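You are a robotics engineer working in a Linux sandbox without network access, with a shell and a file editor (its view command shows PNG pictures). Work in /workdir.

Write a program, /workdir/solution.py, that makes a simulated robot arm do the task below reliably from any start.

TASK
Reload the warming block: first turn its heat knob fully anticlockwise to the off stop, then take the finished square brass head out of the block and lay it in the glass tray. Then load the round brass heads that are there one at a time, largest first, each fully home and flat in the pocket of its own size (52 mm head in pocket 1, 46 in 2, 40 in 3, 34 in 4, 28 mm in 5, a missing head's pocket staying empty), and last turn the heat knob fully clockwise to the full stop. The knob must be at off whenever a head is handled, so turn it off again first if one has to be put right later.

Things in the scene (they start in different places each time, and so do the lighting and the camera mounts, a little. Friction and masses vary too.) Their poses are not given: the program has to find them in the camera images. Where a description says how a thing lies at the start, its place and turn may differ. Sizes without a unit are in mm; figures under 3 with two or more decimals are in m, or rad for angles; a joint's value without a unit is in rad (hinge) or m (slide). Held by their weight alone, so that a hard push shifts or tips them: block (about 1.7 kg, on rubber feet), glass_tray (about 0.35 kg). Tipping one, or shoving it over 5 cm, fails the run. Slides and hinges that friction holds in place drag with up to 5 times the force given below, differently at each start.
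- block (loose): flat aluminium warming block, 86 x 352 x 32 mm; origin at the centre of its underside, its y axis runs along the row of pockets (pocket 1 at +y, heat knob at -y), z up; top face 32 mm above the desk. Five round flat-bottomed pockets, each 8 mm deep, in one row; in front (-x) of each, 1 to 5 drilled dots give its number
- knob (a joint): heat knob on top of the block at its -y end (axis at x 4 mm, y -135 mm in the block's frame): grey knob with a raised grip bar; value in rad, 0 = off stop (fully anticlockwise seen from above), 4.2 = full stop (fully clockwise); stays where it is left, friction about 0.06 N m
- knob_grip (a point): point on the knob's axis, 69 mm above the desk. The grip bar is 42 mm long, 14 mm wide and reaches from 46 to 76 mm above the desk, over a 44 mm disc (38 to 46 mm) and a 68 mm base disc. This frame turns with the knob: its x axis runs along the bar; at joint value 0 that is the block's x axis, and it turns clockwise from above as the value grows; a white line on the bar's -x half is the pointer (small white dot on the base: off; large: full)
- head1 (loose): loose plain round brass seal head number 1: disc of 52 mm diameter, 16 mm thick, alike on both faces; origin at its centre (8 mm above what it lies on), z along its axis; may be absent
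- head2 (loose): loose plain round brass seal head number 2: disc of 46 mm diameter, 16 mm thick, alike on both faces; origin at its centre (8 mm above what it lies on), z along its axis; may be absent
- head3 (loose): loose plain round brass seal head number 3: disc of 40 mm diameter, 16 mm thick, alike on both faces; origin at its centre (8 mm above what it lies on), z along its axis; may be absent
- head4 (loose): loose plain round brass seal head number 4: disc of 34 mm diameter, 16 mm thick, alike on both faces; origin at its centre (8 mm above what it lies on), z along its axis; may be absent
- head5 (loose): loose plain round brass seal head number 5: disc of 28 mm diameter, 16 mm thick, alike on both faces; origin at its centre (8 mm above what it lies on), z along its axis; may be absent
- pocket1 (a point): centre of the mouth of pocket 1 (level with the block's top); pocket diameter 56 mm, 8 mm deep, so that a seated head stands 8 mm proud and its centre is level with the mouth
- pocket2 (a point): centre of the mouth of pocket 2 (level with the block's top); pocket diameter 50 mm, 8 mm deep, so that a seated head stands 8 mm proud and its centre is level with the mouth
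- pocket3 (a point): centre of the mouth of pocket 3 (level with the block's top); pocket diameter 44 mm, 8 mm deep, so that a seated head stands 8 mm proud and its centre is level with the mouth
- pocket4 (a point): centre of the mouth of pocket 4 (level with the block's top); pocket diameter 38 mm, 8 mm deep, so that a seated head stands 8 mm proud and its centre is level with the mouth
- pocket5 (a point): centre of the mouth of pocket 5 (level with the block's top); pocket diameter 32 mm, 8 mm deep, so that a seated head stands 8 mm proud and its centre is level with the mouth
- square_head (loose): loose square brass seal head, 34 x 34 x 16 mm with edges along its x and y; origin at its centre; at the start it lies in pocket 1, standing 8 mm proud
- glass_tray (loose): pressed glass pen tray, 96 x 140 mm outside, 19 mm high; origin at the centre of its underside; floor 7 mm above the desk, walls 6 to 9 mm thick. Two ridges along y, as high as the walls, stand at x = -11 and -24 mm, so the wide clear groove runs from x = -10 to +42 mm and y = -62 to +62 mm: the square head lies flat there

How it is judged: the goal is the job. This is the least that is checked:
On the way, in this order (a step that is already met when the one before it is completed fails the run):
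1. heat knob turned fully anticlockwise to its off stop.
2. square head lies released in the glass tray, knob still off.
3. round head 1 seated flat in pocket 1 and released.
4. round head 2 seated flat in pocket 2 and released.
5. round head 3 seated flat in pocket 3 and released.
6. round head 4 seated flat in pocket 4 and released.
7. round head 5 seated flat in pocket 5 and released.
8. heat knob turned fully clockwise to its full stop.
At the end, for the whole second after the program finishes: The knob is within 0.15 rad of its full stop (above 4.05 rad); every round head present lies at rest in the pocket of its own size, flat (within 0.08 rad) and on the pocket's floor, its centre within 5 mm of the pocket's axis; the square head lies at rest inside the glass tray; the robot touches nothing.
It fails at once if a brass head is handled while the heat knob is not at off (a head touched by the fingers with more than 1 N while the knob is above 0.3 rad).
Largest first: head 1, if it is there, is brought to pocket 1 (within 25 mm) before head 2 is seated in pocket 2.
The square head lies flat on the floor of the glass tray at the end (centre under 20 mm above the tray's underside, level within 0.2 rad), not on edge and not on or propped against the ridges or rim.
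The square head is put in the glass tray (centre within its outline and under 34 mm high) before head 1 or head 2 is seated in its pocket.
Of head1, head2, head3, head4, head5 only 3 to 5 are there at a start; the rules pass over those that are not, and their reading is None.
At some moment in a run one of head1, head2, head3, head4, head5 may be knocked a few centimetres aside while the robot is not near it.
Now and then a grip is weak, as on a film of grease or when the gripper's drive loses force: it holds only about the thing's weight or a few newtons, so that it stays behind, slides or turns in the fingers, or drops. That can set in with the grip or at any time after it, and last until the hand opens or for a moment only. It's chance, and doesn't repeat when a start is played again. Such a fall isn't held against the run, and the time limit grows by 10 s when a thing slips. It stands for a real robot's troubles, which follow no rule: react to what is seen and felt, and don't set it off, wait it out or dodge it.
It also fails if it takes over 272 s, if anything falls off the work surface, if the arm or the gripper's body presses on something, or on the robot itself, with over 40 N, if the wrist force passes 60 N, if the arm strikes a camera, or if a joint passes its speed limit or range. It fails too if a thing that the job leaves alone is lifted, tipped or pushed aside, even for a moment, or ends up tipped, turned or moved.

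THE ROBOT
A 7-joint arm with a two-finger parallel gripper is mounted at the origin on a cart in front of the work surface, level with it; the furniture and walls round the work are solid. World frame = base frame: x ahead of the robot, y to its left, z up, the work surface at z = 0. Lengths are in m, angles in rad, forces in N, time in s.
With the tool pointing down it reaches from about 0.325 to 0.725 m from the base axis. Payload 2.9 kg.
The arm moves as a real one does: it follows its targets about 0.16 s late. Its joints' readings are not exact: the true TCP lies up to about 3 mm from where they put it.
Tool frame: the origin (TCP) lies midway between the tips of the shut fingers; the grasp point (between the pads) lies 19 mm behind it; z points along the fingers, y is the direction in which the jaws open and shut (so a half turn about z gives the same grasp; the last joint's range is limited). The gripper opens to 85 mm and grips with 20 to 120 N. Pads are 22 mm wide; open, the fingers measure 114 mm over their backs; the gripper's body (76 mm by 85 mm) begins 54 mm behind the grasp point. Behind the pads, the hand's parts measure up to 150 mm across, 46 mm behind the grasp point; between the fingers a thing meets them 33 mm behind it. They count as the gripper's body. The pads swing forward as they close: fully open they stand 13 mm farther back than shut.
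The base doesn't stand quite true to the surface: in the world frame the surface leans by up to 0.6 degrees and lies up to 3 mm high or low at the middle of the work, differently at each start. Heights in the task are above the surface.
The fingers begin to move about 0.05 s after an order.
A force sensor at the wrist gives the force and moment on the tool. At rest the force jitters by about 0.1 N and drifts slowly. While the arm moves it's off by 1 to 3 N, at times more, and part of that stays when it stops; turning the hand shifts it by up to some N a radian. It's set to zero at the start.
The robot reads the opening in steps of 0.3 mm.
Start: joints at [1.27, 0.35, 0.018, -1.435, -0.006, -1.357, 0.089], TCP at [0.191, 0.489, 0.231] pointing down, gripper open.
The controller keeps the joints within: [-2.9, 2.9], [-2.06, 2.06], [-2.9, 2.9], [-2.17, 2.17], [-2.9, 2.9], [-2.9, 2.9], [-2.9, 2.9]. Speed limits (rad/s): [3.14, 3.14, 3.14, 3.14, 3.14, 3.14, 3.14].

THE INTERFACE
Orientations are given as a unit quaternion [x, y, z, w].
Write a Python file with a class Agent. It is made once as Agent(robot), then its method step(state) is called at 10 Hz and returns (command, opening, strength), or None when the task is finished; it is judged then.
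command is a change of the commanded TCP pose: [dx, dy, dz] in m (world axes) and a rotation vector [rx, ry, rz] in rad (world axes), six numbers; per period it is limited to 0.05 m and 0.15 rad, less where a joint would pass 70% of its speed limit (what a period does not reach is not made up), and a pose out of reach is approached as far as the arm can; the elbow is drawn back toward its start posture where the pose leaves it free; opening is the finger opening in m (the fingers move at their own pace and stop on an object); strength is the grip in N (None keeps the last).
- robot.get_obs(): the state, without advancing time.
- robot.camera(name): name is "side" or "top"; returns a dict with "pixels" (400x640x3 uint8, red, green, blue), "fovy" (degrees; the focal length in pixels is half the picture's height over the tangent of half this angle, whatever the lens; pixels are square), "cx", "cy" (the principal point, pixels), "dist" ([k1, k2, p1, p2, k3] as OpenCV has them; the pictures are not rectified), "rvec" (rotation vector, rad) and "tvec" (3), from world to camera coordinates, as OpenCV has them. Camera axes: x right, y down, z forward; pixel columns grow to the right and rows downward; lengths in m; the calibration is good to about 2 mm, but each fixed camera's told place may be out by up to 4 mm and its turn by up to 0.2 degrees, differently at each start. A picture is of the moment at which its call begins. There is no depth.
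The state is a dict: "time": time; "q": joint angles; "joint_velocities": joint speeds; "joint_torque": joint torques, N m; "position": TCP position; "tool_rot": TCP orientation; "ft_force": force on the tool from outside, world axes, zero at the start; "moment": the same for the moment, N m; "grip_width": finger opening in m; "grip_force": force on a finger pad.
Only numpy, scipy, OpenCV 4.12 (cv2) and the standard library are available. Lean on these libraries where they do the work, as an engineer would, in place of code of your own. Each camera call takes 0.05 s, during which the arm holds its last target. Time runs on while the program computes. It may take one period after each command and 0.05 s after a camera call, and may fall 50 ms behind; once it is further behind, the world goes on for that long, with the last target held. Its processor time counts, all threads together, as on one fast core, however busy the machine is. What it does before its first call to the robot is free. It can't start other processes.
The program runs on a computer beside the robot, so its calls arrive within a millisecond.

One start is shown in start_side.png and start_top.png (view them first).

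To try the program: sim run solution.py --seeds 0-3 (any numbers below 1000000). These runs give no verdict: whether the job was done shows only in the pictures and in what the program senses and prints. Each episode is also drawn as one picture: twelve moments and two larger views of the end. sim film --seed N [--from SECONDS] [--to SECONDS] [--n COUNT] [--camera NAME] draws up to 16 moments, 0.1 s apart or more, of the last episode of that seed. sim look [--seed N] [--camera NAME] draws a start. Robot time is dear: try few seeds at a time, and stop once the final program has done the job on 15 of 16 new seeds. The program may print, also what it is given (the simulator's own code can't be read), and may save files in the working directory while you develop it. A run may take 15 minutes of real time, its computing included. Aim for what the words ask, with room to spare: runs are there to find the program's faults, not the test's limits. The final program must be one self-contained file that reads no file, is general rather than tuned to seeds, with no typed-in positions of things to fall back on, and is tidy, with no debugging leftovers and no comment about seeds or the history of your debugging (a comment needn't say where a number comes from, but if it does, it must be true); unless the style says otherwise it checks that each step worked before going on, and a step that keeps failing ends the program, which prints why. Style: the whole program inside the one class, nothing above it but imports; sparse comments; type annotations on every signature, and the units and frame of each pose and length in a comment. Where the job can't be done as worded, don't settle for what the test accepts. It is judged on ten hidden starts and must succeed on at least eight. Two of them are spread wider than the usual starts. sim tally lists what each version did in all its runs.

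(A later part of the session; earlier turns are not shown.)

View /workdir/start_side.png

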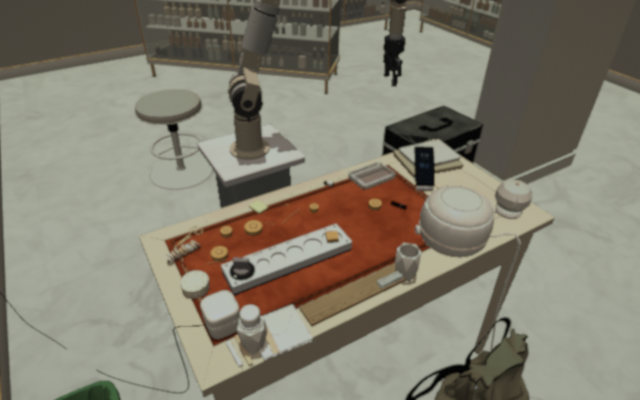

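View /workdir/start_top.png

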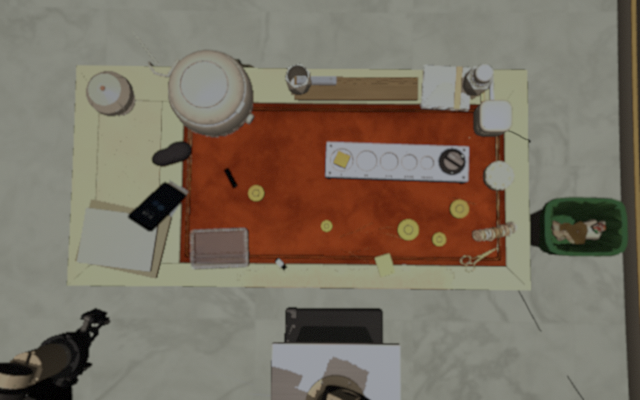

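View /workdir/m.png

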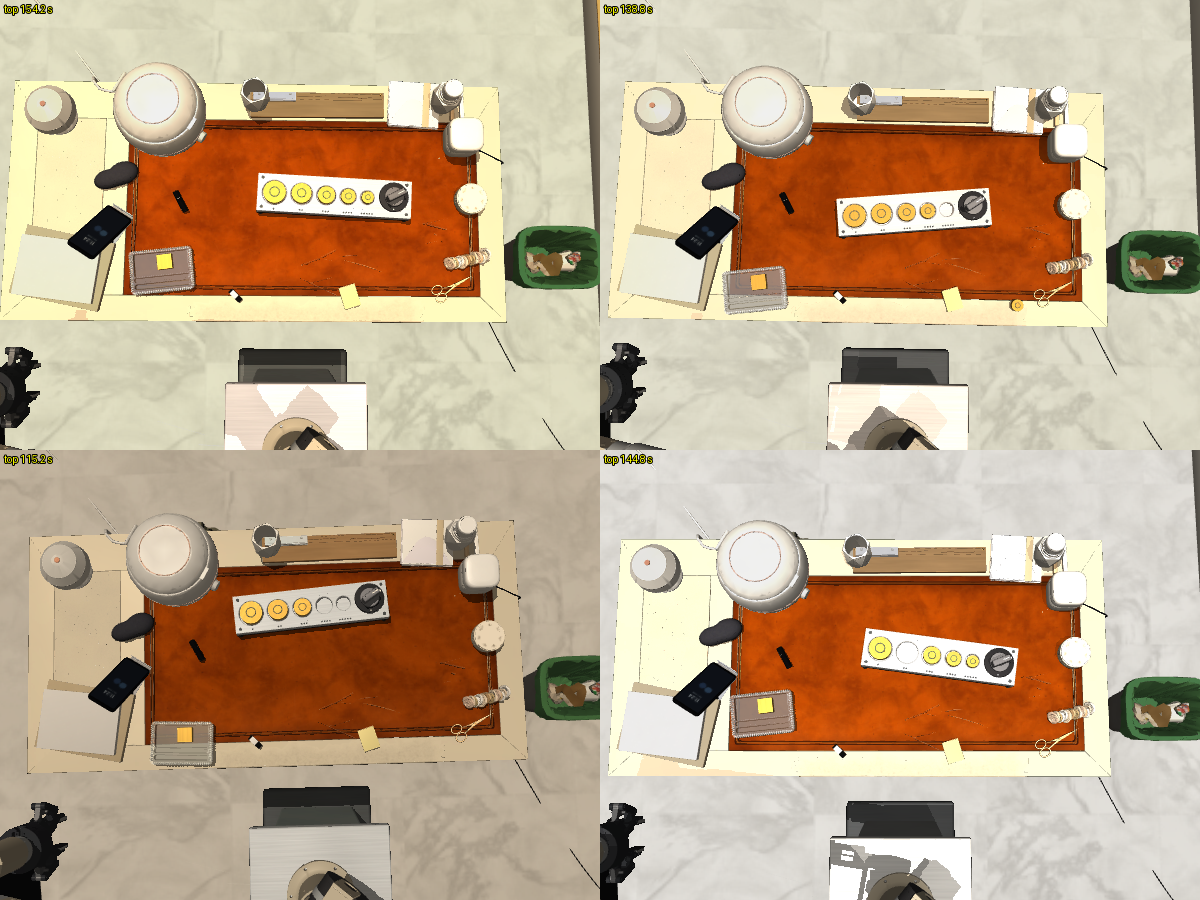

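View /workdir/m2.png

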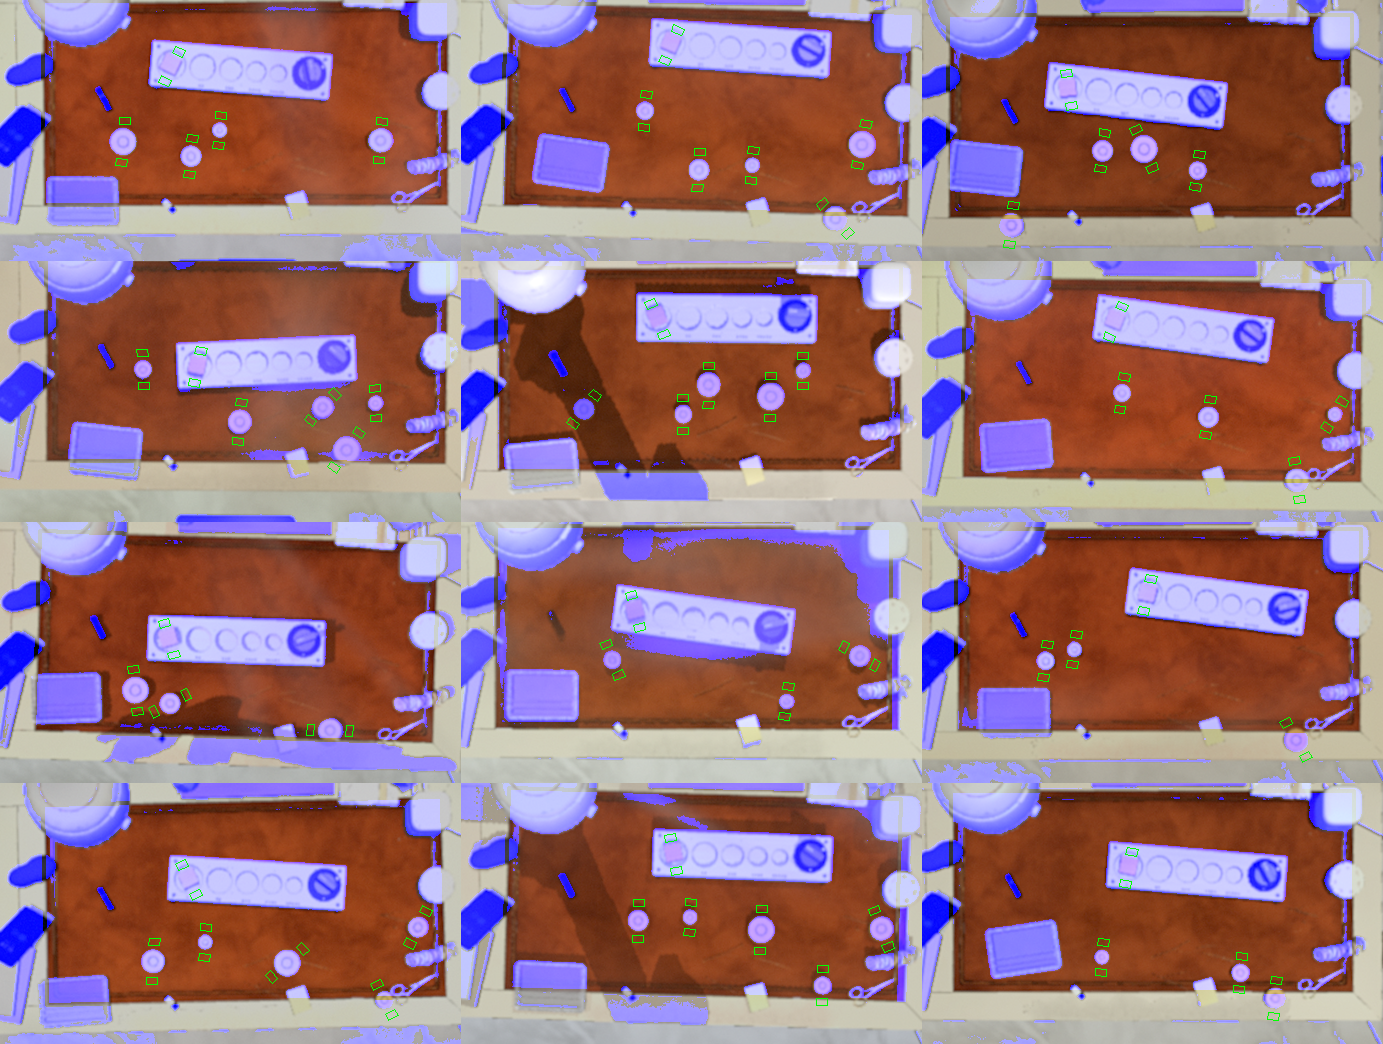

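```bash
cd /workdir; sed -n 1,480p solution.py
```

```bash
cd /workdir; sed -n '481,$p' solution.py; awk 'length>120' solution.py | wc -l
```

```text
from collections.abc import Callable, Generator
from typing import Any

import cv2
import numpy as np
from scipy.ndimage import map_coordinates
from scipy.optimize import least_squares, linear_sum_assignment, nnls


class Agent:
    """Reloads the warming block: look, do the first thing still to be done, check it, look again.

    Lengths are in m, angles in rad, forces in N, moments in N m. A planar pose is (x, y, yaw).
    Picture frame: the world as the top camera's calibration has it, heights taken from the desk.
    Arm frame: the world as the joints' readings have it. The map between them is learnt by touch.
    The tool always points down; its yaw is that of its x axis, and the jaws close across it.
    """

    class Retry(Exception):
        """A step went wrong and can be tried again after a fresh look."""

    Motion = Generator[None, None, Any]  # yields once per control period

    DT = 0.1  # s
    START = np.array([0.1907, 0.4891, 0.2313])  # m, arm frame: TCP at the start, clear of the top camera's view
    WORK = np.array([0.5, 0.0, 0.0])  # planar pose, picture frame: middle of the area searched
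    WORK_HALF = (0.236, 0.48)  # m, picture frame: its half sizes
    TRAVEL = 0.12  # m, arm frame: TCP height for travel, above the knob
    SENSOR = 0.197  # m, tool frame: the force sensor lies this far behind the TCP

    BLOCK_HALF = (0.043, 0.176)  # m, block frame
    BLOCK_TOP = 0.032  # m above the desk
    POCKET_Y = {1: 0.137, 2: 0.075, 3: 0.019, 4: -0.031, 5: -0.075}  # m, block frame, at x = 0
    POCKET_DEPTH = 0.008  # m
    KNOB = np.array([0.004, -0.135])  # m, block frame
    KNOB_GRIP = 0.058  # m above the desk: finger tips on the bar
    KNOB_FULL = 4.2  # rad
    TRAY_HALF = (0.048, 0.070)  # m, tray frame
    TRAY_FLOOR = 0.007  # m above the desk
    TRAY_TOP = 0.019  # m above the desk
    GROOVE_X = 0.016  # m, tray frame: middle of the wide groove
    GROOVE_HALF = (0.026, 0.062)  # m, tray frame

    SQUARE = 0  # the square head's number; the round ones are 1 to 5
    SIZE = {0: 0.034, 1: 0.052, 2: 0.046, 3: 0.040, 4: 0.034, 5: 0.028}  # m
    THICK = 0.016  # m
    BITE = 0.0068  # m: how far the finger tips reach down a head's side
    TRIES = 6

    def __init__(self, robot: Any) -> None:
        self.robot = robot
        self.state: dict = {}
        self.pos = self.START.copy()  # m, arm frame: where the TCP should be
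        self.yaw = 0.0
        self.sent = np.zeros(4)  # arm frame: x, y, z and yaw commanded so far
        self.opening = 0.0  # m
        self.strength = 20.0
        self.holding: float | None = None  # m: width of the head in the hand

        self.cam: dict = {}
        self.image = np.zeros(0)
        self.white = np.ones(3, np.float32)
        self.block = np.zeros(3)  # planar pose, picture frame
        self.tray = np.zeros(3)  # planar pose, picture frame
        self.heads: dict[int, dict | None] = {}  # outline of each head there is, None while it is out of sight
        self.home: set[int] = set()  # heads felt to lie where they belong
        self.knob_stop: float | None = None  # the stop at which the knob was left

        self.ties: list[tuple[np.ndarray, float]] = []  # linear equations for the warp
        self.warp = np.zeros(6)  # m: affine correction from picture frame to arm frame
        self.desk: list[np.ndarray] = []  # m, arm frame: points of the desk, from touches on heads
        self.job = self.run()

    def step(self, state: dict) -> tuple[list[float], float, float] | None:
        self.state = state
        try:
            next(self.job)
        except StopIteration:
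            return None
        except RuntimeError as reason:
            print(f"Stopped: {reason}")
            return None
        change = np.append(self.pos, self.yaw) - self.sent
        change[:3] *= min(1.0, 0.049 / max(np.linalg.norm(change[:3]), 1e-9))
        change[3] = np.clip(change[3], -0.145, 0.145)
        self.sent += change
        return [*change[:3], 0.0, 0.0, change[3]], self.opening, self.strength

    # ---------------------------------------------------------------- the job

    def run(self) -> Motion:
        self.yaw = self.tool_yaw()
        self.sent = np.append(self.pos, self.yaw)
        self.survey()
        tries: dict[str, int] = {}
        trouble = ""
        while True:
            number = min(set(self.heads) - self.home, default=None)
            stop = self.KNOB_FULL if number is None else 0.0
            if self.knob_stop != stop:
                name, action = f"turning the knob to {'full' if stop else 'off'}", self.turn_knob(stop)
            elif number is not None:
                name, action = f"moving {f'head {number}' if number else 'the square head'}", self.move_head(number)
            else:
                print("Done: square head in the tray, round heads seated, knob at full.")
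                return
            tries[name] = tries.get(name, 0) + 1
            if tries[name] > self.TRIES:
                raise RuntimeError(f"{name} keeps failing: {trouble}")
            try:
                yield from action
            except self.Retry as reason:
                trouble = str(reason)
                print(f"{self.state['time']:.1f} s, {name}: {trouble}")
                yield from self.recover()

    def recover(self) -> Motion:
        self.pos = self.tcp()
        holding, self.holding = self.holding, None
        try:
            if holding and self.state["grip_width"] > holding - 0.003:
                yield from self.rise(0.002)
                yield from self.touch(-0.01, speed=0.015)
            if self.opening < self.state["grip_width"] - 0.002:
                yield from self.release()
            yield from self.rise(0.004)
            yield from self.look()
            if self.SQUARE not in self.home:
                self.tray = self.find_tray(self.tray, 0.12, 0.35)
        except self.Retry as reason:
            raise RuntimeError(f"can't get clear: {reason}") from reason

    def turn_knob(self, stop: float) -> Motion:
        way = -1.0 if stop else 1.0  # sense in which the tool's yaw runs
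        if self.knob_stop is None:
            value = self.read_knob()
            to_go = (way * (value - stop) + 0.1) % np.pi - 0.1  # the nearer of the two readings the bar allows
        else:
            value, to_go = self.knob_stop, self.KNOB_FULL
        self.knob_stop = None
        bar = self.block[2] - value
        centre = self.to_arm(self.place(self.block, self.KNOB))
        level = self.desk_z(centre)
        azimuth = np.arctan2(centre[1], centre[0])
        track: list[np.ndarray] = []  # planar poses of the tool on the bar, arm frame
        for _ in range(3):
            yaw = max(self.like_yaws(bar, centre),
                      key=lambda a: min(2.5 - way * (a - azimuth), to_go + 0.3) - 0.05 * abs(a - self.yaw))
            self.opening, self.strength = 0.044, 25.0
            yield from self.move([*centre, level + (0.095 if track else self.TRAVEL)], yaw)
            yield from self.move([*centre, level + 0.088], speed=0.15)
            yield from self.settle(0.002)
            yield from self.lower(level + self.KNOB_GRIP, 0.04)
            yield from self.settle(0.002)
            at_stop = yield from self.twist(way, yaw + way * to_go, track)
            bar, centre = self.tool_yaw(), self.tcp()[:2]
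            to_go = (to_go - way * (bar - yaw) + 0.2) % np.pi - 0.2
            self.opening = 0.044
            yield from self.wait(0.3)
            yield from self.move([*centre, level + 0.095], speed=0.15)
            if at_stop:
                break
            yield from self.settle(0.008, axes=[2])
        else:
            raise self.Retry("no stop was felt")
        yield from self.look()
        if abs(self.wrap(self.read_knob() - stop, np.pi)) > 0.17:
            raise self.Retry("the knob isn't seen at its stop")
        self.knob_stop = stop

        # All through the turn the knob's axis lay midway between the pads.
        axis = self.place(self.block, self.KNOB)
        for x, y, yaw in track[::max(1, len(track) // 5)]:
            across = self.turn(yaw)[:, 1]
            self.learn(across @ self.basis(axis), across @ ((x, y) - axis))

    def grip_bar(self, zero: np.ndarray) -> Motion:
        """Close slowly on the bar, moving with the first pad to touch so that the block stays put."""
        gripped = 0
        for _ in range(60):
            force = (self.wrench() - zero)[:2]
            self.pos[:2] += 1e-4 * (force - np.clip(force, -1.2, 1.2))
            centred = np.linalg.norm(force) < 3.5
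            if centred:
                self.opening = max(self.opening - 0.002, 0.0)
            gripped += self.state["grip_force"] > 12
            if gripped >= (3 if centred else 12):
                break
            yield
        self.opening = 0.0
        if abs(self.state["grip_width"] - 0.014) > 0.003:
            raise self.Retry("the bar isn't held")

    def twist(self, way: float, stop_yaw: float, track: list[np.ndarray]) -> Motion:
        """Grip the bar and turn toward stop_yaw. True at the stop; False at the wrist's limit or well past stop_yaw."""
        zero = yield from self.average(3)
        yield from self.grip_bar(zero)
        anchor = self.tcp()

        def give_way() -> None:
            force = self.wrench()[:3] - zero[:3] - (0, 0, 7.0)  # leaning on the knob keeps the block down
            self.pos = anchor + np.clip(self.tcp() + 1.8e-4 * force - anchor, (-0.012, -0.012, -0.003), (0.012, 0.012, 0.004))

        for _ in range(4):
            give_way()
            yield
        drag = 0.3
        torques: list[float] = []
        while True:
            give_way()
            yaw, torque = self.tool_yaw(), -way * (self.wrench()[5] - zero[5])
            if torque > drag + 0.22:
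                self.yaw = yaw - way * 0.02
                if way * (stop_yaw - yaw) > 0.1:
                    raise self.Retry("the knob jams away from its stop")
                yield from self.wait(0.2)
                return True
            if self.state["grip_width"] > 0.018:
                raise self.Retry("the bar forced the fingers open")
            torques.append(torque)
            if len(torques) > 8:
                drag = float(np.clip(np.median(torques[3:]), 0.0, 0.4))
            if not track or abs(yaw - track[-1][2]) > 0.05:
                track.append(np.append(self.tcp()[:2], yaw))
            ahead = way * (stop_yaw - self.yaw)
            if ahead < -0.3 or -way * self.state["q"][6] + abs(self.yaw - yaw) > 2.65:
                for _ in range(3):
                    yield
                    give_way()
                return False
            self.yaw += way * min(np.clip(0.3 * (ahead - 0.02), 0.015, 0.08), 0.015 * len(torques))
            yield

    def move_head(self, number: int) -> Motion:
        head = self.heads[number]
        if head is None:
            yield from self.topple(number)
            raise self.Retry("it stood on its edge and was pushed over")
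        top = yield from self.feel_top(number, head)
        proud = top - self.desk_z(self.tcp()[:2]) - head["top"]
        if self.seen_home(number) and proud < 0.003:
            yield from self.confirm(number)
            return
        grip = yield from self.pick(number, head, top, tilted=proud > 0.003 and self.over_hollow(number, head["xy"]))
        left = yield from self.put(number, grip)
        yield from self.confirm(number)

        # The head lay midway between the pads, and kept its place along them.
        seen, picked = self.heads[number]["xy"], grip["pose"]
        along, across = self.turn(left[2]).T
        first = self.turn(picked[2])[:, 0]
        for row, value in ((across @ self.basis(seen), across @ (left[:2] - seen)),
                           (along @ self.basis(seen) - first @ self.basis(head["xy"]),
                            along @ (left[:2] - seen) - first @ (picked[:2] - head["xy"]))):
            if not grip["tilted"] and abs(row @ self.warp - value) < 0.004:
                self.learn(row, value)

    def confirm(self, number: int) -> Motion:
        self.home.add(number)
        yield from self.rise(0.001)
        yield from self.look()
        if number not in self.home:
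            raise self.Retry("it isn't seen in its place")

    def topple(self, number: int) -> Motion:
        """Push over a head that stands on its edge, toward the freer side."""
        size = self.SIZE[number]
        pose = self.find_upright(size)
        if pose is None:
            raise self.Retry("it is out of sight")
        things = (np.argwhere(self.clutter(pose[:2], 0.09, 0.002)) - 45) * 0.002 @ self.turn(pose[2])
        beside = things[(np.abs(things[:, 0]) < size / 2 + 0.005) & (np.abs(things[:, 1]) > 0.016), 1]
        push = self.turn(pose[2])[:, 1] * (1 if np.sum(1 / beside) < 0 else -1)
        spot = self.to_arm(pose[:2])
        base = self.BLOCK_TOP if self.on_block(pose[:2]) else self.TRAY_FLOOR * self.in_tray(pose[:2])
        height = self.desk_z(spot) + base + 0.75 * size
        self.opening = 0.0
        yield from self.move([*spot - 0.034 * push, self.TRAVEL], self.like_yaws(pose[2], spot)[0])
        yield from self.lower(height, 0.04)
        yield from self.move([*spot + 0.006 * push, height], speed=0.03)
        yield from self.wait(0.5)

    def feel_top(self, number: int, head: dict) -> Motion:
        """Touch the head with shut fingers, turned ready to grip; returns its top's height (m, arm frame)."""
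        spot = self.to_arm(head["xy"])
        expected = self.desk_z(spot) + head["top"]
        prefer = self.tray[2] if self.in_tray(head["xy"]) else self.block[2] + np.pi / 2
        yaw = self.like_yaws(self.clear_yaw(number, head["xy"], prefer, head["yaw"]), spot)[0]
        self.opening, self.strength = 0.0, 40.0
        yield from self.move([*spot, self.TRAVEL], yaw)
        flat_on_desk = head["top"] == self.THICK and head["rough"] < 0.0008
        yield from self.move([*spot, expected + (0.011 if flat_on_desk else 0.022)], speed=0.18)
        top, _ = yield from self.touch(expected - 0.011)
        return top

    def pick(self, number: int, head: dict, top: float, tilted: bool) -> Motion:
        """Grip the upper half of the head under the fingers, or as low as its hollow allows if it lies tilted.

        Returns the tool's planar pose (arm frame) and, in the tool frame (m), how far the head's
        centre lies along the pads and how far its underside hangs below the TCP.
        """
        size, spot = self.SIZE[number], self.to_arm(head["xy"])
        tips, bottom = top - self.BITE, top - self.THICK
        if tilted:
            brim = self.TRAY_TOP if self.in_tray(head["xy"]) else self.BLOCK_TOP
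            tips, bottom = self.desk_z(spot) + np.array([brim + 0.002, head["top"] - self.THICK])
        yield from self.rise(0.001)
        self.opening = size + 0.018
        yield from self.wait(0.4)
        yield from self.settle(0.002)
        yield from self.lower(tips - self.swing(size), 0.025)
        zero = self.wrench()[2]
        for _ in range(30):
            if self.wrench()[2] - zero > 8:  # the pads swing forward as they close and have met something
                self.pos[2] += 0.0008
            elif self.opening > size + 0.003:
                self.opening -= 0.004
            else:
                break
            yield
        yield from self.settle(0.001, axes=[2])
        self.opening = 0.0
        yield from self.wait(0.1)
        tcp, yaw = self.tcp(), self.tool_yaw()
        yield from self.wait(0.2)
        width = self.state["grip_width"]
        if not -0.0045 < width - size < 0.006:  # gripping at the tips bends the fingers a little
            raise self.Retry(f"the fingers closed to {width * 1e3:.0f} mm")
        self.holding = min(width, size - 0.001)
        if not self.desk:
            self.desk.append(np.append(spot, top - head["top"]))
        return {"pose": np.append(tcp[:2], yaw), "off_centre": self.turn(yaw)[:, 0] @ (spot - tcp[:2]),
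                "hang": tcp[2] - bottom, "tilted": tilted}

    def put(self, number: int, grip: dict) -> Motion:
        """Lay the held head in its place and feel that it lies flat; returns the tool's planar pose at release."""
        if number == self.SQUARE:
            target = self.place(self.tray, (self.GROOVE_X, -0.008 * np.sign(self.tray[1])))
            floor, yaw = self.TRAY_FLOOR, self.tray[2]
        else:
            target = self.pocket(number)
            floor, yaw = self.BLOCK_TOP - self.POCKET_DEPTH, self.clear_yaw(number, target, self.block[2] + np.pi / 2)
        yaw = self.like_yaws(yaw, target)[0]
        spot = self.to_arm(target) - self.turn(yaw)[:, 0] * grip["off_centre"]
        level = self.desk_z(spot)
        rest = level + floor + grip["hang"]  # m, arm frame: TCP height with the head on the floor
        yield from self.carry(spot, yaw, grip["hang"])
        if number == self.SQUARE:
            yield from self.move([*spot, rest + 0.022], speed=0.15)
            yield from self.touch(rest - 0.018, gate=(rest + 0.016, 0.002))
        else:
            yield from self.insert(spot, rest, grip["hang"])
        yield from self.wait(0.2)
        left, floor_error = np.append(self.tcp()[:2], self.tool_yaw()), self.tcp()[2] - rest
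        yield from self.release()

        expected = level + floor + self.THICK
        yield from self.rise(0.002)
        yield from self.move([*left[:2], expected + 0.014], speed=0.06)
        yield from self.settle(0.003, axes=[2])
        self.opening = 0.0
        yield from self.wait(0.2)
        top, _ = yield from self.touch(expected - 0.009)
        proud = top - expected
        desk_higher_here = number == self.SQUARE and proud < 0.007 and abs(proud - floor_error) < 0.002
        if proud > 0.003 and not desk_higher_here:
            raise self.Retry(f"it stands {proud * 1e3:.0f} mm too high")
        self.desk.append(np.append(left[:2], level + proud))
        return left

    def carry(self, spot: np.ndarray, yaw: float, hang: float) -> Motion:
        """Carry the head to above spot (arm frame), low unless the knob is near the way."""
        start = self.pos[:2].copy()
        knob = self.to_arm(self.place(self.block, self.KNOB))
        near_knob = np.linalg.norm(np.linspace(start, spot, 40) - knob, axis=1).min() < 0.075
        height = self.desk_z(spot) + hang + (0.092 if near_knob else 0.062)
        yield from self.rise(0.005)
        yield from self.move([*start, height], speed=0.15)
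        yield from self.move([*spot, height], yaw, speed=0.25, straight=True)

    def insert(self, spot: np.ndarray, rest: float, hang: float) -> Motion:
        """Lower the head into its pocket; where it lands on the rim, step away from the point of contact."""
        rim = rest + self.POCKET_DEPTH
        yield from self.move([*spot, rim + 0.009], speed=0.12)
        stride, last = 0.0025, np.zeros(2)
        landings: list[np.ndarray] = []
        for _ in range(7):
            height, zero = yield from self.touch(rest - 0.008, gate=(rim + 0.004, 0.0007))
            landings.append(self.tcp())
            rim = max(rim, height)  # a head that has slid in the fingers meets the rim sooner
            if height < rim - 0.0045 or len(landings) == 7:
                return
            deepest = min(landings, key=lambda landing: landing[2])
            if deepest[2] < rim - 0.0055:
                spot = deepest[:2]
            else:
                fx, fy, _, mx, my, _ = (yield from self.average(3)) - zero
                lever = self.SENSOR + hang
                away = np.array([my + lever * fx, lever * fy - mx])
                away /= np.linalg.norm(away)
                if away @ last < -0.5:
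                    stride = max(0.6 * stride, 0.0012)
                spot, last = self.tcp()[:2] + stride * away, away
            yield from self.rise(0.001)
            yield from self.move([*spot, rim + 0.008], speed=0.04)
            yield from self.wait(0.2)

    # ---------------------------------------------------------------- motion

    def tcp(self) -> np.ndarray:
        return np.array(self.state["position"], float)

    def tool_yaw(self) -> float:
        x, y = self.state["tool_rot"][:2]
        return self.yaw + self.wrap(2 * np.arctan2(y, x) - self.yaw, 2 * np.pi)

    def wrench(self) -> np.ndarray:
        return np.concatenate([self.state["ft_force"], self.state["moment"]])

    def like_yaws(self, yaw: float, xy: np.ndarray) -> list[float]:
        """Yaws of the same grasp that the wrist can take at xy, nearest first."""
        azimuth = np.arctan2(xy[1], xy[0])
        yaws = [a for a in yaw + np.pi * np.arange(-3, 4) if abs(a - azimuth) < 2.4]
        return sorted(yaws, key=lambda a: abs(a - self.yaw))

    @staticmethod
    def swing(width: float) -> float:
        """How far (m) the finger tips stand behind the TCP at an opening."""
        return 0.0572 - np.sqrt(0.0575 ** 2 - (width / 2 - 0.0057) ** 2)

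    def tick(self) -> Motion:
        yield
        if self.holding and self.state["grip_width"] < self.holding - 0.004:
            raise self.Retry("it slipped from the fingers")

    def wait(self, seconds: float) -> Motion:
        for _ in range(round(seconds / self.DT)):
            yield from self.tick()

    def average(self, periods: int) -> Motion:
        total = np.zeros(6)
        for _ in range(periods):
            yield from self.tick()
            total += self.wrench()
        return total / periods

    def move(self, goal: list[float] | np.ndarray, yaw: float | None = None, speed: float = 0.42,
             straight: bool = False) -> Motion:
        """Move the TCP to goal (m, arm frame), on an arc round the base unless told to go straight."""
        ends = np.array([[*self.pos, self.yaw], [*goal, self.yaw if yaw is None else yaw]])
        path = np.linspace(*ends, 50)
        if straight:
            path[1:-1, :2] *= np.maximum(1.0, 0.37 / np.linalg.norm(path[1:-1, :2], axis=1, keepdims=True))
        else:
            radius = np.linspace(*np.hypot(ends[:, 0], ends[:, 1]), 50)
            azimuth = np.linspace(*np.arctan2(ends[:, 1], ends[:, 0]), 50)
            path[:, 0], path[:, 1] = radius * np.cos(azimuth), radius * np.sin(azimuth)
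        length = np.linalg.norm(np.diff(path[:, :3], axis=0), axis=1).sum()
        periods = max(1, int(np.ceil(max(length / speed, abs(ends[1, 3] - ends[0, 3]) / 1.3) / self.DT)))
        pace = np.convolve(np.ones(periods), np.ones(int(np.clip(periods // 2, 1, 5))))
        zero = self.wrench()[:3]
        for share in np.cumsum(pace) / pace.sum():
            pose = np.array([np.interp(share, np.linspace(0, 1, 50), column) for column in path.T])
            self.pos, self.yaw = pose[:3], float(pose[3])
            yield from self.tick()
            force = self.wrench()[:3]
            if min(np.linalg.norm(force - zero), np.linalg.norm(force)) > 20:
                raise self.Retry("the hand ran into something")

    def settle(self, tolerance: float, axes: list[int] | None = None) -> Motion:
        """Wait until the TCP stays within tolerance (m) of its goal, by default in x and y."""
        axes = axes or [0, 1]
        close = 0
        for period in range(40):
            error = (self.pos - self.tcp())[axes]
            close = close + 1 if np.linalg.norm(error) < tolerance else 0
            if close >= 2:
                return
            if period == 25 and np.linalg.norm(error) > 0.004:  # part of a command was dropped
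                self.sent[axes] -= error
```

```text
            yield from self.tick()
        if np.linalg.norm(error) > 0.004:
            raise self.Retry("the arm doesn't reach its goal")

    def rise(self, distance: float) -> Motion:
        """Come up by distance (m), gently: the joints break free one by one and would jerk the hand aside."""
        start = self.tcp()[2]
        self.pos[2] = start + 0.002
        for _ in range(30):
            self.pos[2] += 0.0015 if self.pos[2] < start + distance + 0.003 else 0.0005
            yield from self.tick()
            if self.tcp()[2] > start + distance:
                return

    def lower(self, height: float, speed: float) -> Motion:
        """Go down to height (m, arm frame), where nothing should be in the way."""
        zero = self.wrench()[2]
        for _ in range(40):
            self.pos[2] = max(height, self.pos[2] - speed * self.DT)
            yield from self.tick()
            if self.wrench()[2] - zero > 5:
                raise self.Retry("a finger landed on something")
            if self.pos[2] == height and self.tcp()[2] < height + 0.002:
                return

    def touch(self, lowest: float, speed: float = 0.012, gate: tuple[float, float] = (0.0, 1.0)) -> Motion:
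        """Go down until something is felt; returns the TCP's height there and the wrench felt before.

        Heights are in m, arm frame. gate is a height and a side error (m) that must be met in passing it.
        """
        free = [self.wrench()]
        held_up = 0
        while self.wrench()[2] - np.median(free[-10:], axis=0)[2] < (2.5 if len(free) > 3 else 6.0):
            tcp = self.tcp()
            if tcp[2] < lowest or self.pos[2] < lowest - 0.01:
                raise self.Retry("nothing was felt where it should be")
            free.append(self.wrench())
            astray = abs(self.pos[2] - gate[0]) < 0.002 and np.linalg.norm(tcp[:2] - self.pos[:2]) > gate[1]
            held_up += astray
            self.pos[2] -= (0.001 if astray and held_up < 20 else speed) * self.DT
            yield from self.tick()
        self.pos[2] = self.tcp()[2]
        return float(self.pos[2]), np.mean(free[-7:-1] or free, axis=0)

    def release(self) -> Motion:
        self.holding = None
        self.opening = min(self.state["grip_width"] + 0.014, 0.085)
        yield from self.wait(0.3)

    def look(self) -> Motion:
        yield from self.move([*self.pos[:2], max(self.pos[2], self.TRAVEL - 0.01)], speed=0.2)
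        yield from self.move(self.START, np.pi / 2)
        yield from self.wait(0.1)
        self.shoot()
        self.block = self.fit_block(self.block)
        self.match_heads()
        self.home = {number for number in self.home if self.seen_home(number)}

    # ---------------------------------------------------------------- geometry

    @staticmethod
    def turn(angle: float) -> np.ndarray:
        return np.array([[np.cos(angle), -np.sin(angle)], [np.sin(angle), np.cos(angle)]])

    @staticmethod
    def wrap(angle: float, period: float) -> float:
        return (angle + period / 2) % period - period / 2

    def place(self, pose: np.ndarray, point: np.ndarray | tuple[float, float]) -> np.ndarray:
        return pose[:2] + np.asarray(point) @ self.turn(pose[2]).T

    def local(self, pose: np.ndarray, point: np.ndarray) -> np.ndarray:
        return (point - pose[:2]) @ self.turn(pose[2])

    def pocket(self, number: int) -> np.ndarray:
        return self.place(self.block, (0.0, self.POCKET_Y[number]))

    def on_block(self, xy: np.ndarray) -> bool:
        return bool(np.all(np.abs(self.local(self.block, xy)) < self.BLOCK_HALF))

    def in_tray(self, xy: np.ndarray) -> bool:
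        return bool(np.all(np.abs(self.local(self.tray, xy)) < self.TRAY_HALF))

    def over_hollow(self, number: int, xy: np.ndarray) -> bool:
        """Whether a head at xy (picture frame) can have tipped into the tray or an empty pocket."""
        return self.in_tray(xy) or any(
            n not in self.home and self.SIZE[n] >= self.SIZE[number]
            and np.linalg.norm(xy - self.pocket(n)) < self.SIZE[n] / 2 for n in self.POCKET_Y)

    def basis(self, xy: np.ndarray) -> np.ndarray:
        return np.kron(np.eye(2), [1.0, *(xy - self.WORK[:2]) / 0.3])

    def to_arm(self, xy: np.ndarray) -> np.ndarray:
        return xy + self.basis(xy) @ self.warp

    def learn(self, row: np.ndarray, value: float) -> None:
        """Add the equation row @ warp = value (m) and refit the warp."""
        self.ties.append((row, value))
        rows, values = (np.array(column) for column in zip(*self.ties))
        spread = np.tile([0.006, 0.0013, 0.0013], 2)
        self.warp = least_squares(lambda w: np.append((rows @ w - values) / 0.0007, w / spread), self.warp,
                                  loss="soft_l1", x_scale=spread).x

    def desk_z(self, xy: np.ndarray) -> float:
        """Height of the desk (m, arm frame): that of the nearest touch."""
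        return float(min(self.desk, key=lambda p: np.linalg.norm(p[:2] - xy))[2]) if self.desk else 0.0

    # ---------------------------------------------------------------- the scene

    def survey(self) -> None:
        self.shoot()
        self.block = self.find_block()
        self.tray = self.find_tray(self.WORK, 0.56, 1.54)
        self.match_heads()
        if self.SQUARE not in self.heads or len(self.heads) < 4:
            raise RuntimeError("the square head and at least three round ones should be seen")

    def match_heads(self) -> None:
        """Give each known head the outline that suits it best; a clean outline left over is a new head."""
        def misfit(number: int, outline: dict) -> float:
            size, corners = (0.0368, 0.0021) if number == self.SQUARE else (self.SIZE[number] - 0.0006, 0.0)
            return abs(outline["size"] - size) + 2.5 * abs(outline["corners"] - corners) + outline["rough"]

        outlines, numbers = self.find_brass(), list(self.heads)
        costs = np.array([[misfit(n, o) for o in outlines] for n in numbers]).reshape(len(numbers), len(outlines))
        pairs = dict(zip(*linear_sum_assignment(np.minimum(costs, 0.012))))
        self.heads = {n: outlines[pairs[i]] if i in pairs and costs[i, pairs[i]] < 0.012 else None
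                      for i, n in enumerate(numbers)}
        for outline in outlines:
            number = min(self.SIZE, key=lambda n: misfit(n, outline))
            taken = any(outline is head for head in self.heads.values())
            if not taken and number not in self.heads and misfit(number, outline) < 0.004:
                self.heads[number] = outline

    def seen_home(self, number: int) -> bool:
        head = self.heads[number]
        if head is None:
            return False
        if number == self.SQUARE:
            room = np.subtract(self.GROOVE_HALF, self.SIZE[number] / 2 - 0.0015)
            return bool(np.all(np.abs(self.local(self.tray, head["xy"]) - (self.GROOVE_X, 0)) < room))
        return bool(np.linalg.norm(head["xy"] - self.pocket(number)) < 0.0038)

    def clutter(self, xy: np.ndarray, half: float, step: float) -> np.ndarray:
        """Mask round xy (picture frame) of all that is neither the red mat nor the desk's plain border."""
        view = self.rectify(self.WORK, 0.008, (0.4, 0.6), step)
        mat = (view[..., 1] < 0.42 * view[..., 0]) & (view[..., 2] < 0.3 * view[..., 0])
        contour = max(cv2.findContours(mat.astype(np.uint8), cv2.RETR_EXTERNAL, cv2.CHAIN_APPROX_SIMPLE)[0],
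                      key=cv2.contourArea)
        outside = np.ones(mat.shape, np.uint8)
        cv2.fillConvexPoly(outside, np.round(cv2.boxPoints(cv2.minAreaRect(contour))).astype(np.int32), 0)
        beyond = cv2.distanceTransform(outside, cv2.DIST_L2, 3) * step
        within = cv2.distanceTransform(1 - outside, cv2.DIST_L2, 3) * step
        border = np.median(view[(beyond > 0.006) & (beyond < 0.03)], axis=0)
        odd = np.abs(np.log(view / border)).max(axis=-1) > 0.4
        dark = view[..., 0] < 0.25 * np.median(view[mat][:, 0])
        mask = ((within > 0.005) & (dark | ~mat)) | ((beyond > 0.005) & odd)
        middle = (xy - self.WORK[:2]) / step + np.array(mask.shape) // 2
        side = 2 * round(half / step) + 1
        return cv2.getRectSubPix(mask.astype(np.float32), (side, side), (float(middle[1]), float(middle[0]))) > 0.5

    def clear_yaw(self, number: int, xy: np.ndarray, prefer: float, square_yaw: float = 0.0) -> float:
        """Tool yaw for a head at xy (picture frame) that leaves the fingers and the hand the most room."""
        step, half, radius = 0.002, 0.09, self.SIZE[number] / 2
        grid = np.moveaxis(np.mgrid[-45:46, -45:46] * step, 0, -1)
        own = 0.026 if number == self.SQUARE else radius
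        off_block = (np.abs(self.local(self.block, grid + xy)) - self.BLOCK_HALF).max(axis=-1)
        high = self.clutter(xy, half, step) & (np.linalg.norm(grid, axis=-1) > own + 0.006) & (off_block > 0.014)
        low = high.copy() if self.on_block(xy) else high | (off_block < 0)
        on_tray = self.local(self.tray, grid + xy)
        high &= np.any(np.abs(on_tray) > np.add(self.TRAY_HALF, 0.006), axis=-1)
        low &= np.any(np.abs(on_tray - (self.GROOVE_X, 0)) > self.GROOVE_HALF, axis=-1)
        for other, head in self.heads.items():
            if other != number and head is not None:
                distance = np.linalg.norm(grid + xy - head["xy"], axis=-1) - head["size"] / 2
                low |= distance < 0
                high &= distance > 0.006
        knob = np.linalg.norm(grid + xy - self.place(self.block, self.KNOB), axis=-1)
        low |= knob < 0.034
        high |= knob < 0.022

        def cost(yaw: float) -> float:
            along, across = np.abs(np.moveaxis(grid @ self.turn(yaw), -1, 0))
            finger = np.hypot(np.maximum(along - 0.011, 0), np.maximum(np.abs(across - radius - 0.012) - 0.012, 0))
            room = finger[low].min(initial=0.01)
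            hand = ((along < 0.025) & (across < radius + 0.047)) | ((along < 0.043) & (across < 0.048))
            return (1 - room / 0.01 + 4 * np.mean(low[finger == 0]) + 4 * np.mean(high[hand])
                    + 0.12 * abs(self.wrap(yaw - prefer, np.pi)))

        if number == self.SQUARE:
            return min((square_yaw, square_yaw + np.pi / 2), key=cost)
        return min(prefer + np.arange(24) * np.pi / 24, key=cost)

    # ---------------------------------------------------------------- vision

    def shoot(self) -> None:
        self.cam = self.robot.camera("top")
        light = (self.cam["pixels"].astype(np.float32) / 255) ** 2.2
        darkest = cv2.erode(light[..., 2], np.ones((75, 75), np.uint8))  # the mat has next to no blue but for glare
        self.image = light - 0.85 * cv2.blur(np.minimum(darkest, 0.06), (25, 25))[..., None]

    def rectify(self, pose: np.ndarray, z: float, half: tuple[float, float], step: float) -> np.ndarray:
        """White-balanced view of the level z round a planar pose; rows run along its x, columns along its y."""
        cam = self.cam
        rot = cv2.Rodrigues(np.asarray(cam["rvec"], float))[0]
        focal = cam["pixels"].shape[0] / 2 / np.tan(np.radians(cam["fovy"]) / 2)
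        lens = np.array([[focal, 0, cam["cx"]], [0, focal, cam["cy"]], [0, 0, 1]])
        nx, ny = round(half[0] / step), round(half[1] / step)
        axes = rot[:, :2] @ self.turn(pose[2]) * step
        corner = rot @ [*self.place(pose, (-nx * step, -ny * step)), z] + cam["tvec"]
        to_grid = np.linalg.inv(np.column_stack([axes[:, 1], axes[:, 0], corner]))
        maps = cv2.initUndistortRectifyMap(lens, np.asarray(cam["dist"], float), to_grid, np.eye(3),
                                           (2 * ny + 1, 2 * nx + 1), cv2.CV_32FC1)
        return np.maximum(cv2.remap(self.image, *maps, cv2.INTER_CUBIC), 1e-4) / self.white

    def eye(self) -> np.ndarray:
        """Place of the top camera (m, picture frame)."""
        return -cv2.Rodrigues(np.asarray(self.cam["rvec"], float))[0].T @ self.cam["tvec"]

    def search(self, z: float, yaws: np.ndarray, step: float, around: np.ndarray, half: float,
               score: Callable[[np.ndarray], np.ndarray]) -> tuple[np.ndarray, float]:
        """Planar pose within the arm's reach at which a score map of the level z is highest, and that score."""
        best, best_pose = -np.inf, np.zeros(3)
        line = np.arange(-round(half / step), round(half / step) + 1) * step
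        for yaw in yaws:
            frame = np.array([around[0], around[1], yaw])
            base = self.local(frame, np.zeros(2))
            radius = np.hypot(line[:, None] - base[0], line - base[1])
            values = score(self.rectify(frame, z, (half, half), step)) * ((radius > 0.3) & (radius < 0.75))
            peak = np.unravel_index(np.argmax(values), values.shape)
            if values[peak] > best:
                best, best_pose = float(values[peak]), np.append(self.place(frame, line[list(peak)]), yaw)
        return best_pose, best

    def find_block(self) -> np.ndarray:
        def grey_bar(view: np.ndarray) -> np.ndarray:
            grey = np.minimum(view[..., 2] / (view[..., 0] + 0.02), 0.7)
            return cv2.blur(grey, (69, 17)) - cv2.blur(grey, (77, 25))

        pose, _ = self.search(self.BLOCK_TOP, np.arange(-1.56, 1.57, 0.06), 0.005, self.WORK, 0.5, grey_bar)
        ends = [np.append(self.place(pose, side * self.KNOB), 0.0) for side in (1, -1)]
        knob_end, far_end = (np.percentile(self.rectify(end, self.BLOCK_TOP, (0.03, 0.03), 0.002)[..., 0], 30)
                             for end in ends)
        if knob_end > far_end:
            pose[2] -= np.copysign(np.pi, pose[2])
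        pose = self.fit_block(pose)
        middle = self.rectify(pose, self.BLOCK_TOP, (0.035, 0.1), 0.002)
        self.white = np.median(middle.reshape(-1, 3), axis=0)
        return pose

    def fit_block(self, pose: np.ndarray) -> np.ndarray:
        """Refine the block's pose on the four edges of its top face, which blur shifts outward all alike."""
        step, (hx, hy) = 0.0005, self.BLOCK_HALF
        for reach in (0.014, 0.007, 0.004):
            blue = self.rectify(pose, self.BLOCK_TOP, (hx + 0.02, hy + 0.02), step)[..., 2]
            rows, misses = [], []
            for axis, edge, stations in ((0, hx, np.arange(-0.1, 0.165, 0.01)), (1, hy, np.arange(-0.024, 0.025, 0.008))):
                view = blue.T if axis else blue
                offsets = np.arange(-reach, reach + step / 2, step)
                for side in (-1, 1):
                    across = np.round(side * (edge + offsets) / step).astype(int) + view.shape[0] // 2
                    for along in stations:
                        j = round(along / step) + view.shape[1] // 2
                        fall = -np.gradient(view[across, j - 8:j + 9].mean(axis=1))
                        weight = np.maximum(fall - 0.5 * fall.max(), 0) + 1e-9
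                        misses.append(side * np.average(offsets, weights=weight))
                        rows.append([0, 1, along, side] if axis else [1, 0, -along, side])
            rows, misses = np.array(rows), np.array(misses)
            shift = least_squares(lambda s: (rows @ s - misses) * 1e3, np.zeros(4), loss="soft_l1", f_scale=0.5).x
            pose = np.array([*self.place(pose, shift[:2]), pose[2] + shift[2]])
        if np.median(np.abs(rows @ shift - misses)) > 0.0015:
            raise RuntimeError("the block's outline can't be made out")
        return pose

    def find_tray(self, around: np.ndarray, half: float, twist: float) -> np.ndarray:
        """The tray's pose, wholly within half (m) of a planar pose and within twist (rad) of its yaw."""

        def outline(view: np.ndarray) -> np.ndarray:
            nx, ny = (round(h / 0.004) for h in self.TRAY_HALF)
            gx, gy = (np.abs(g) / (np.abs(g) + 0.06) for g in np.gradient(view[..., 2] ** 0.45))
            long_side, short_side = cv2.blur(gx, (2 * ny - 5, 1)), cv2.blur(gy, (1, 2 * nx - 5))
            sides = np.prod([np.roll(long_side, s * nx, 0) * np.roll(short_side, s * ny, 1) for s in (-1, 1)], axis=0)
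            glass = cv2.blur((view[..., 2] > 0.08).astype(np.float32), (2 * ny - 3, 2 * nx - 3))
            dim = cv2.blur((view[..., 2] < 0.7).astype(np.float32), (2 * ny - 3, 2 * nx - 3))
            busy = cv2.blur(np.maximum(gx, gy), (2 * ny - 7, 2 * nx - 7))
            return sides ** 0.25 * glass ** 4 * np.minimum(0.4 + dim, 1) * (1 - busy)

        def rim(view: np.ndarray) -> np.ndarray:
            total = np.zeros(view.shape[:2], np.float32)
            for axis, slope in enumerate(np.gradient(view[..., 2] ** 0.45)):
                slope = slope / (np.abs(slope) + 0.02)
                window = (1, 71) if axis else (111, 1)
                rise, edge = cv2.blur(slope, window), cv2.blur(np.abs(slope), window)
                half = round(self.TRAY_HALF[axis] * 1e3)
                for s in (-1, 1):
                    total += np.roll(edge, -s * half, axis) + s * np.roll(rise, -s * (half - 7), axis)
            return np.pad(total[75:-75, 75:-75], 75)

        pose, score = self.search(0.016, around[2] + np.arange(-twist, twist, 0.07), 0.004, around, half, outline)
        if score < 0.2:
            raise RuntimeError("the glass tray isn't to be seen")
        return self.search(0.016, pose[2] + np.arange(-0.09, 0.091, 0.015), 0.001, pose, 0.087, rim)[0]

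    def read_knob(self) -> float:
        """Knob value (rad) up to a half turn: the one whose drawing, freely shaded, fits the picture best."""
        step, top = 0.001, 0.076
        frame = np.append(self.place(self.block, self.KNOB), self.block[2])
        seen = self.rectify(frame, top, (0.036, 0.036), step)[..., 1] ** 0.7
        eye = self.eye()
        lean = self.local(frame, eye[:2]) / (eye[2] - top)
        grid = np.moveaxis(np.mgrid[-36:37, -36:37] * step, 0, -1)
        levels = {z: grid - lean * (top - z) for z in (0.038, 0.046, 0.052, 0.058, 0.064, 0.07, top)}
        base, disc = (np.linalg.norm(levels[z], axis=-1) for z in (0.038, 0.046))
        used = (base < 0.028) | (np.linalg.norm(grid, axis=-1) < 0.022)
        values = np.linspace(0.0, np.pi, 90, endpoint=False)
        errors = []
        for value in values:
            bar = [np.all(np.abs(levels[z] @ self.turn(-value)) < (0.021, 0.007), axis=-1) for z in list(levels)[1:]]
            whole = np.any(bar, axis=0)
            lines = [np.all(np.abs(grid @ self.turn(-value) + (x, 0)) < (0.009, 0.0015), axis=-1) for x in (-0.011, 0.011)]
            parts = [np.ones_like(base), (base > 0.034) & ~whole, (disc < 0.022) & ~whole, whole & ~bar[-1], bar[-1], *lines]
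            model = np.column_stack([cv2.GaussianBlur(p.astype(np.float32), (0, 0), 2.0)[used] for p in parts])
            errors.append(nnls(np.column_stack([model, -model[:, 3]]), seen[used])[1])
        return float(values[np.argmin(errors)])

    @staticmethod
    def is_brass(colours: np.ndarray) -> np.ndarray:
        """Judged by the ratios of the colours, so that it holds in shadow too."""
        red, green, blue = np.moveaxis(colours, -1, 0)
        return (blue < 0.48 * green) & (green > 0.36 * red) & (green - blue > 0.04)

    def trace(self, centre: np.ndarray, z: float) -> dict:
        """Outline (m, picture frame) of the brass face round centre at level z.

        size is its mean diameter, corners the height of its fourfold wave, rough its misfit to both.
        """
        step, rays = 0.0005, 48
        angles = np.arange(rays) * 2 * np.pi / rays
        waves = np.column_stack([np.ones(rays)] + [f(k * angles) for k in (1, 4) for f in (np.cos, np.sin)])
        radii = np.arange(0.008, 0.036, step)
        for _ in range(3):
            view = self.rectify(np.append(centre, 0.0), z, (0.04, 0.04), step)
            spots = np.array([np.outer(np.cos(angles), radii), np.outer(np.sin(angles), radii)]) / step + len(view) // 2
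            profile = np.stack([map_coordinates(view[..., c], spots, order=1) for c in range(3)], axis=-1)
            limit = np.argmin(np.column_stack([self.is_brass(profile) | (radii < 0.011), np.zeros(rays, bool)]), axis=1)
            near = np.abs(np.arange(len(radii)) - limit[:, None] + 4) <= 9
            fall = -np.gradient(profile[..., 1] - 1.2 * profile[..., 2], axis=1) * near
            weight = np.maximum(fall - 0.6 * fall.max(axis=1, keepdims=True), 0) + 1e-9
            edge = (weight * radii).sum(axis=1) / weight.sum(axis=1)
            fit = least_squares(lambda c: (waves @ c - edge) * 1e3, [np.median(edge), 0, 0, 0, 0],
                                loss="cauchy", f_scale=0.5).x
            centre = centre + fit[1:3]
        rough = np.percentile(np.abs(waves @ fit - edge), 70)
        face = profile[:, radii < max(0.8 * fit[0], 0.009)]
        return {"xy": centre, "top": z, "size": 2 * fit[0], "corners": np.hypot(*fit[3:]), "rough": rough,
                "yaw": np.arctan2(fit[4], fit[3]) / 4 + np.pi / 4, "brass": np.mean(self.is_brass(face))}

    def find_upright(self, size: float) -> np.ndarray | None:
        """Planar pose (picture frame, x along the rim) of a head of this size that stands on its edge."""
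        step = 0.002
        view = self.rectify(self.WORK, 0.8 * size, self.WORK_HALF, step)
        mask = self.is_brass(view) & (view[..., 1] > 0.48 * view[..., 0]) & (view[..., 1] - view[..., 2] > 0.1)
        contours = cv2.findContours(mask.astype(np.uint8), cv2.RETR_EXTERNAL, cv2.CHAIN_APPROX_SIMPLE)[0]
        taken = [head["xy"] for head in self.heads.values() if head is not None]
        for contour in sorted(contours, key=cv2.contourArea, reverse=True):
            (j, i), (length, width), degrees = cv2.minAreaRect(contour)
            if length < width:
                length, width, degrees = width, length, degrees + 90
            xy = self.place(self.WORK, (np.array([i, j]) - np.array(mask.shape) // 2) * step)
            solid = cv2.contourArea(contour) > 0.6 * length * width
            length, width = length * step, width * step
            fits = solid and -0.01 < length - size < 0.005 and 0.011 < width < min(0.03, 0.85 * length)
            if fits and np.hypot(*xy) < 0.72 and all(np.linalg.norm(xy - other) > 0.02 for other in taken):
                return np.append(xy, np.radians(90 - degrees))
        return None

    def find_brass(self) -> list[dict]:
        step, z = 0.002, self.THICK
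        mask = self.is_brass(self.rectify(self.WORK, z, self.WORK_HALF, step)).astype(np.uint8)
        depth = cv2.distanceTransform(cv2.morphologyEx(mask, cv2.MORPH_CLOSE, np.ones((3, 3))), cv2.DIST_L2, 5)
        eye, found = self.eye(), []
        while depth.max() * step > 0.008:
            i, j = np.unravel_index(np.argmax(depth), depth.shape)
            cv2.circle(depth, (int(j), int(i)), int(depth[i, j] + 6), 0, -1)
            xy = self.place(self.WORK, (np.array([i, j]) - np.array(depth.shape) // 2) * step)
            top = z + self.TRAY_FLOOR * self.in_tray(xy)
            if self.on_block(xy + (eye[:2] - xy) * 0.024 / eye[2]):
                top = self.BLOCK_TOP - self.POCKET_DEPTH + self.THICK
            thing = self.trace(xy + (eye[:2] - xy) * (top - z) / eye[2], top)
            largest = 0.041 if thing["corners"] > 0.0016 else 0.056
            if (thing["brass"] > 0.88 and thing["rough"] < 0.003 and 0.023 < thing["size"] < largest
                    and all(np.linalg.norm(thing["xy"] - other["xy"]) > 0.012 for other in found)):
                found.append(thing)
        return found
4
```

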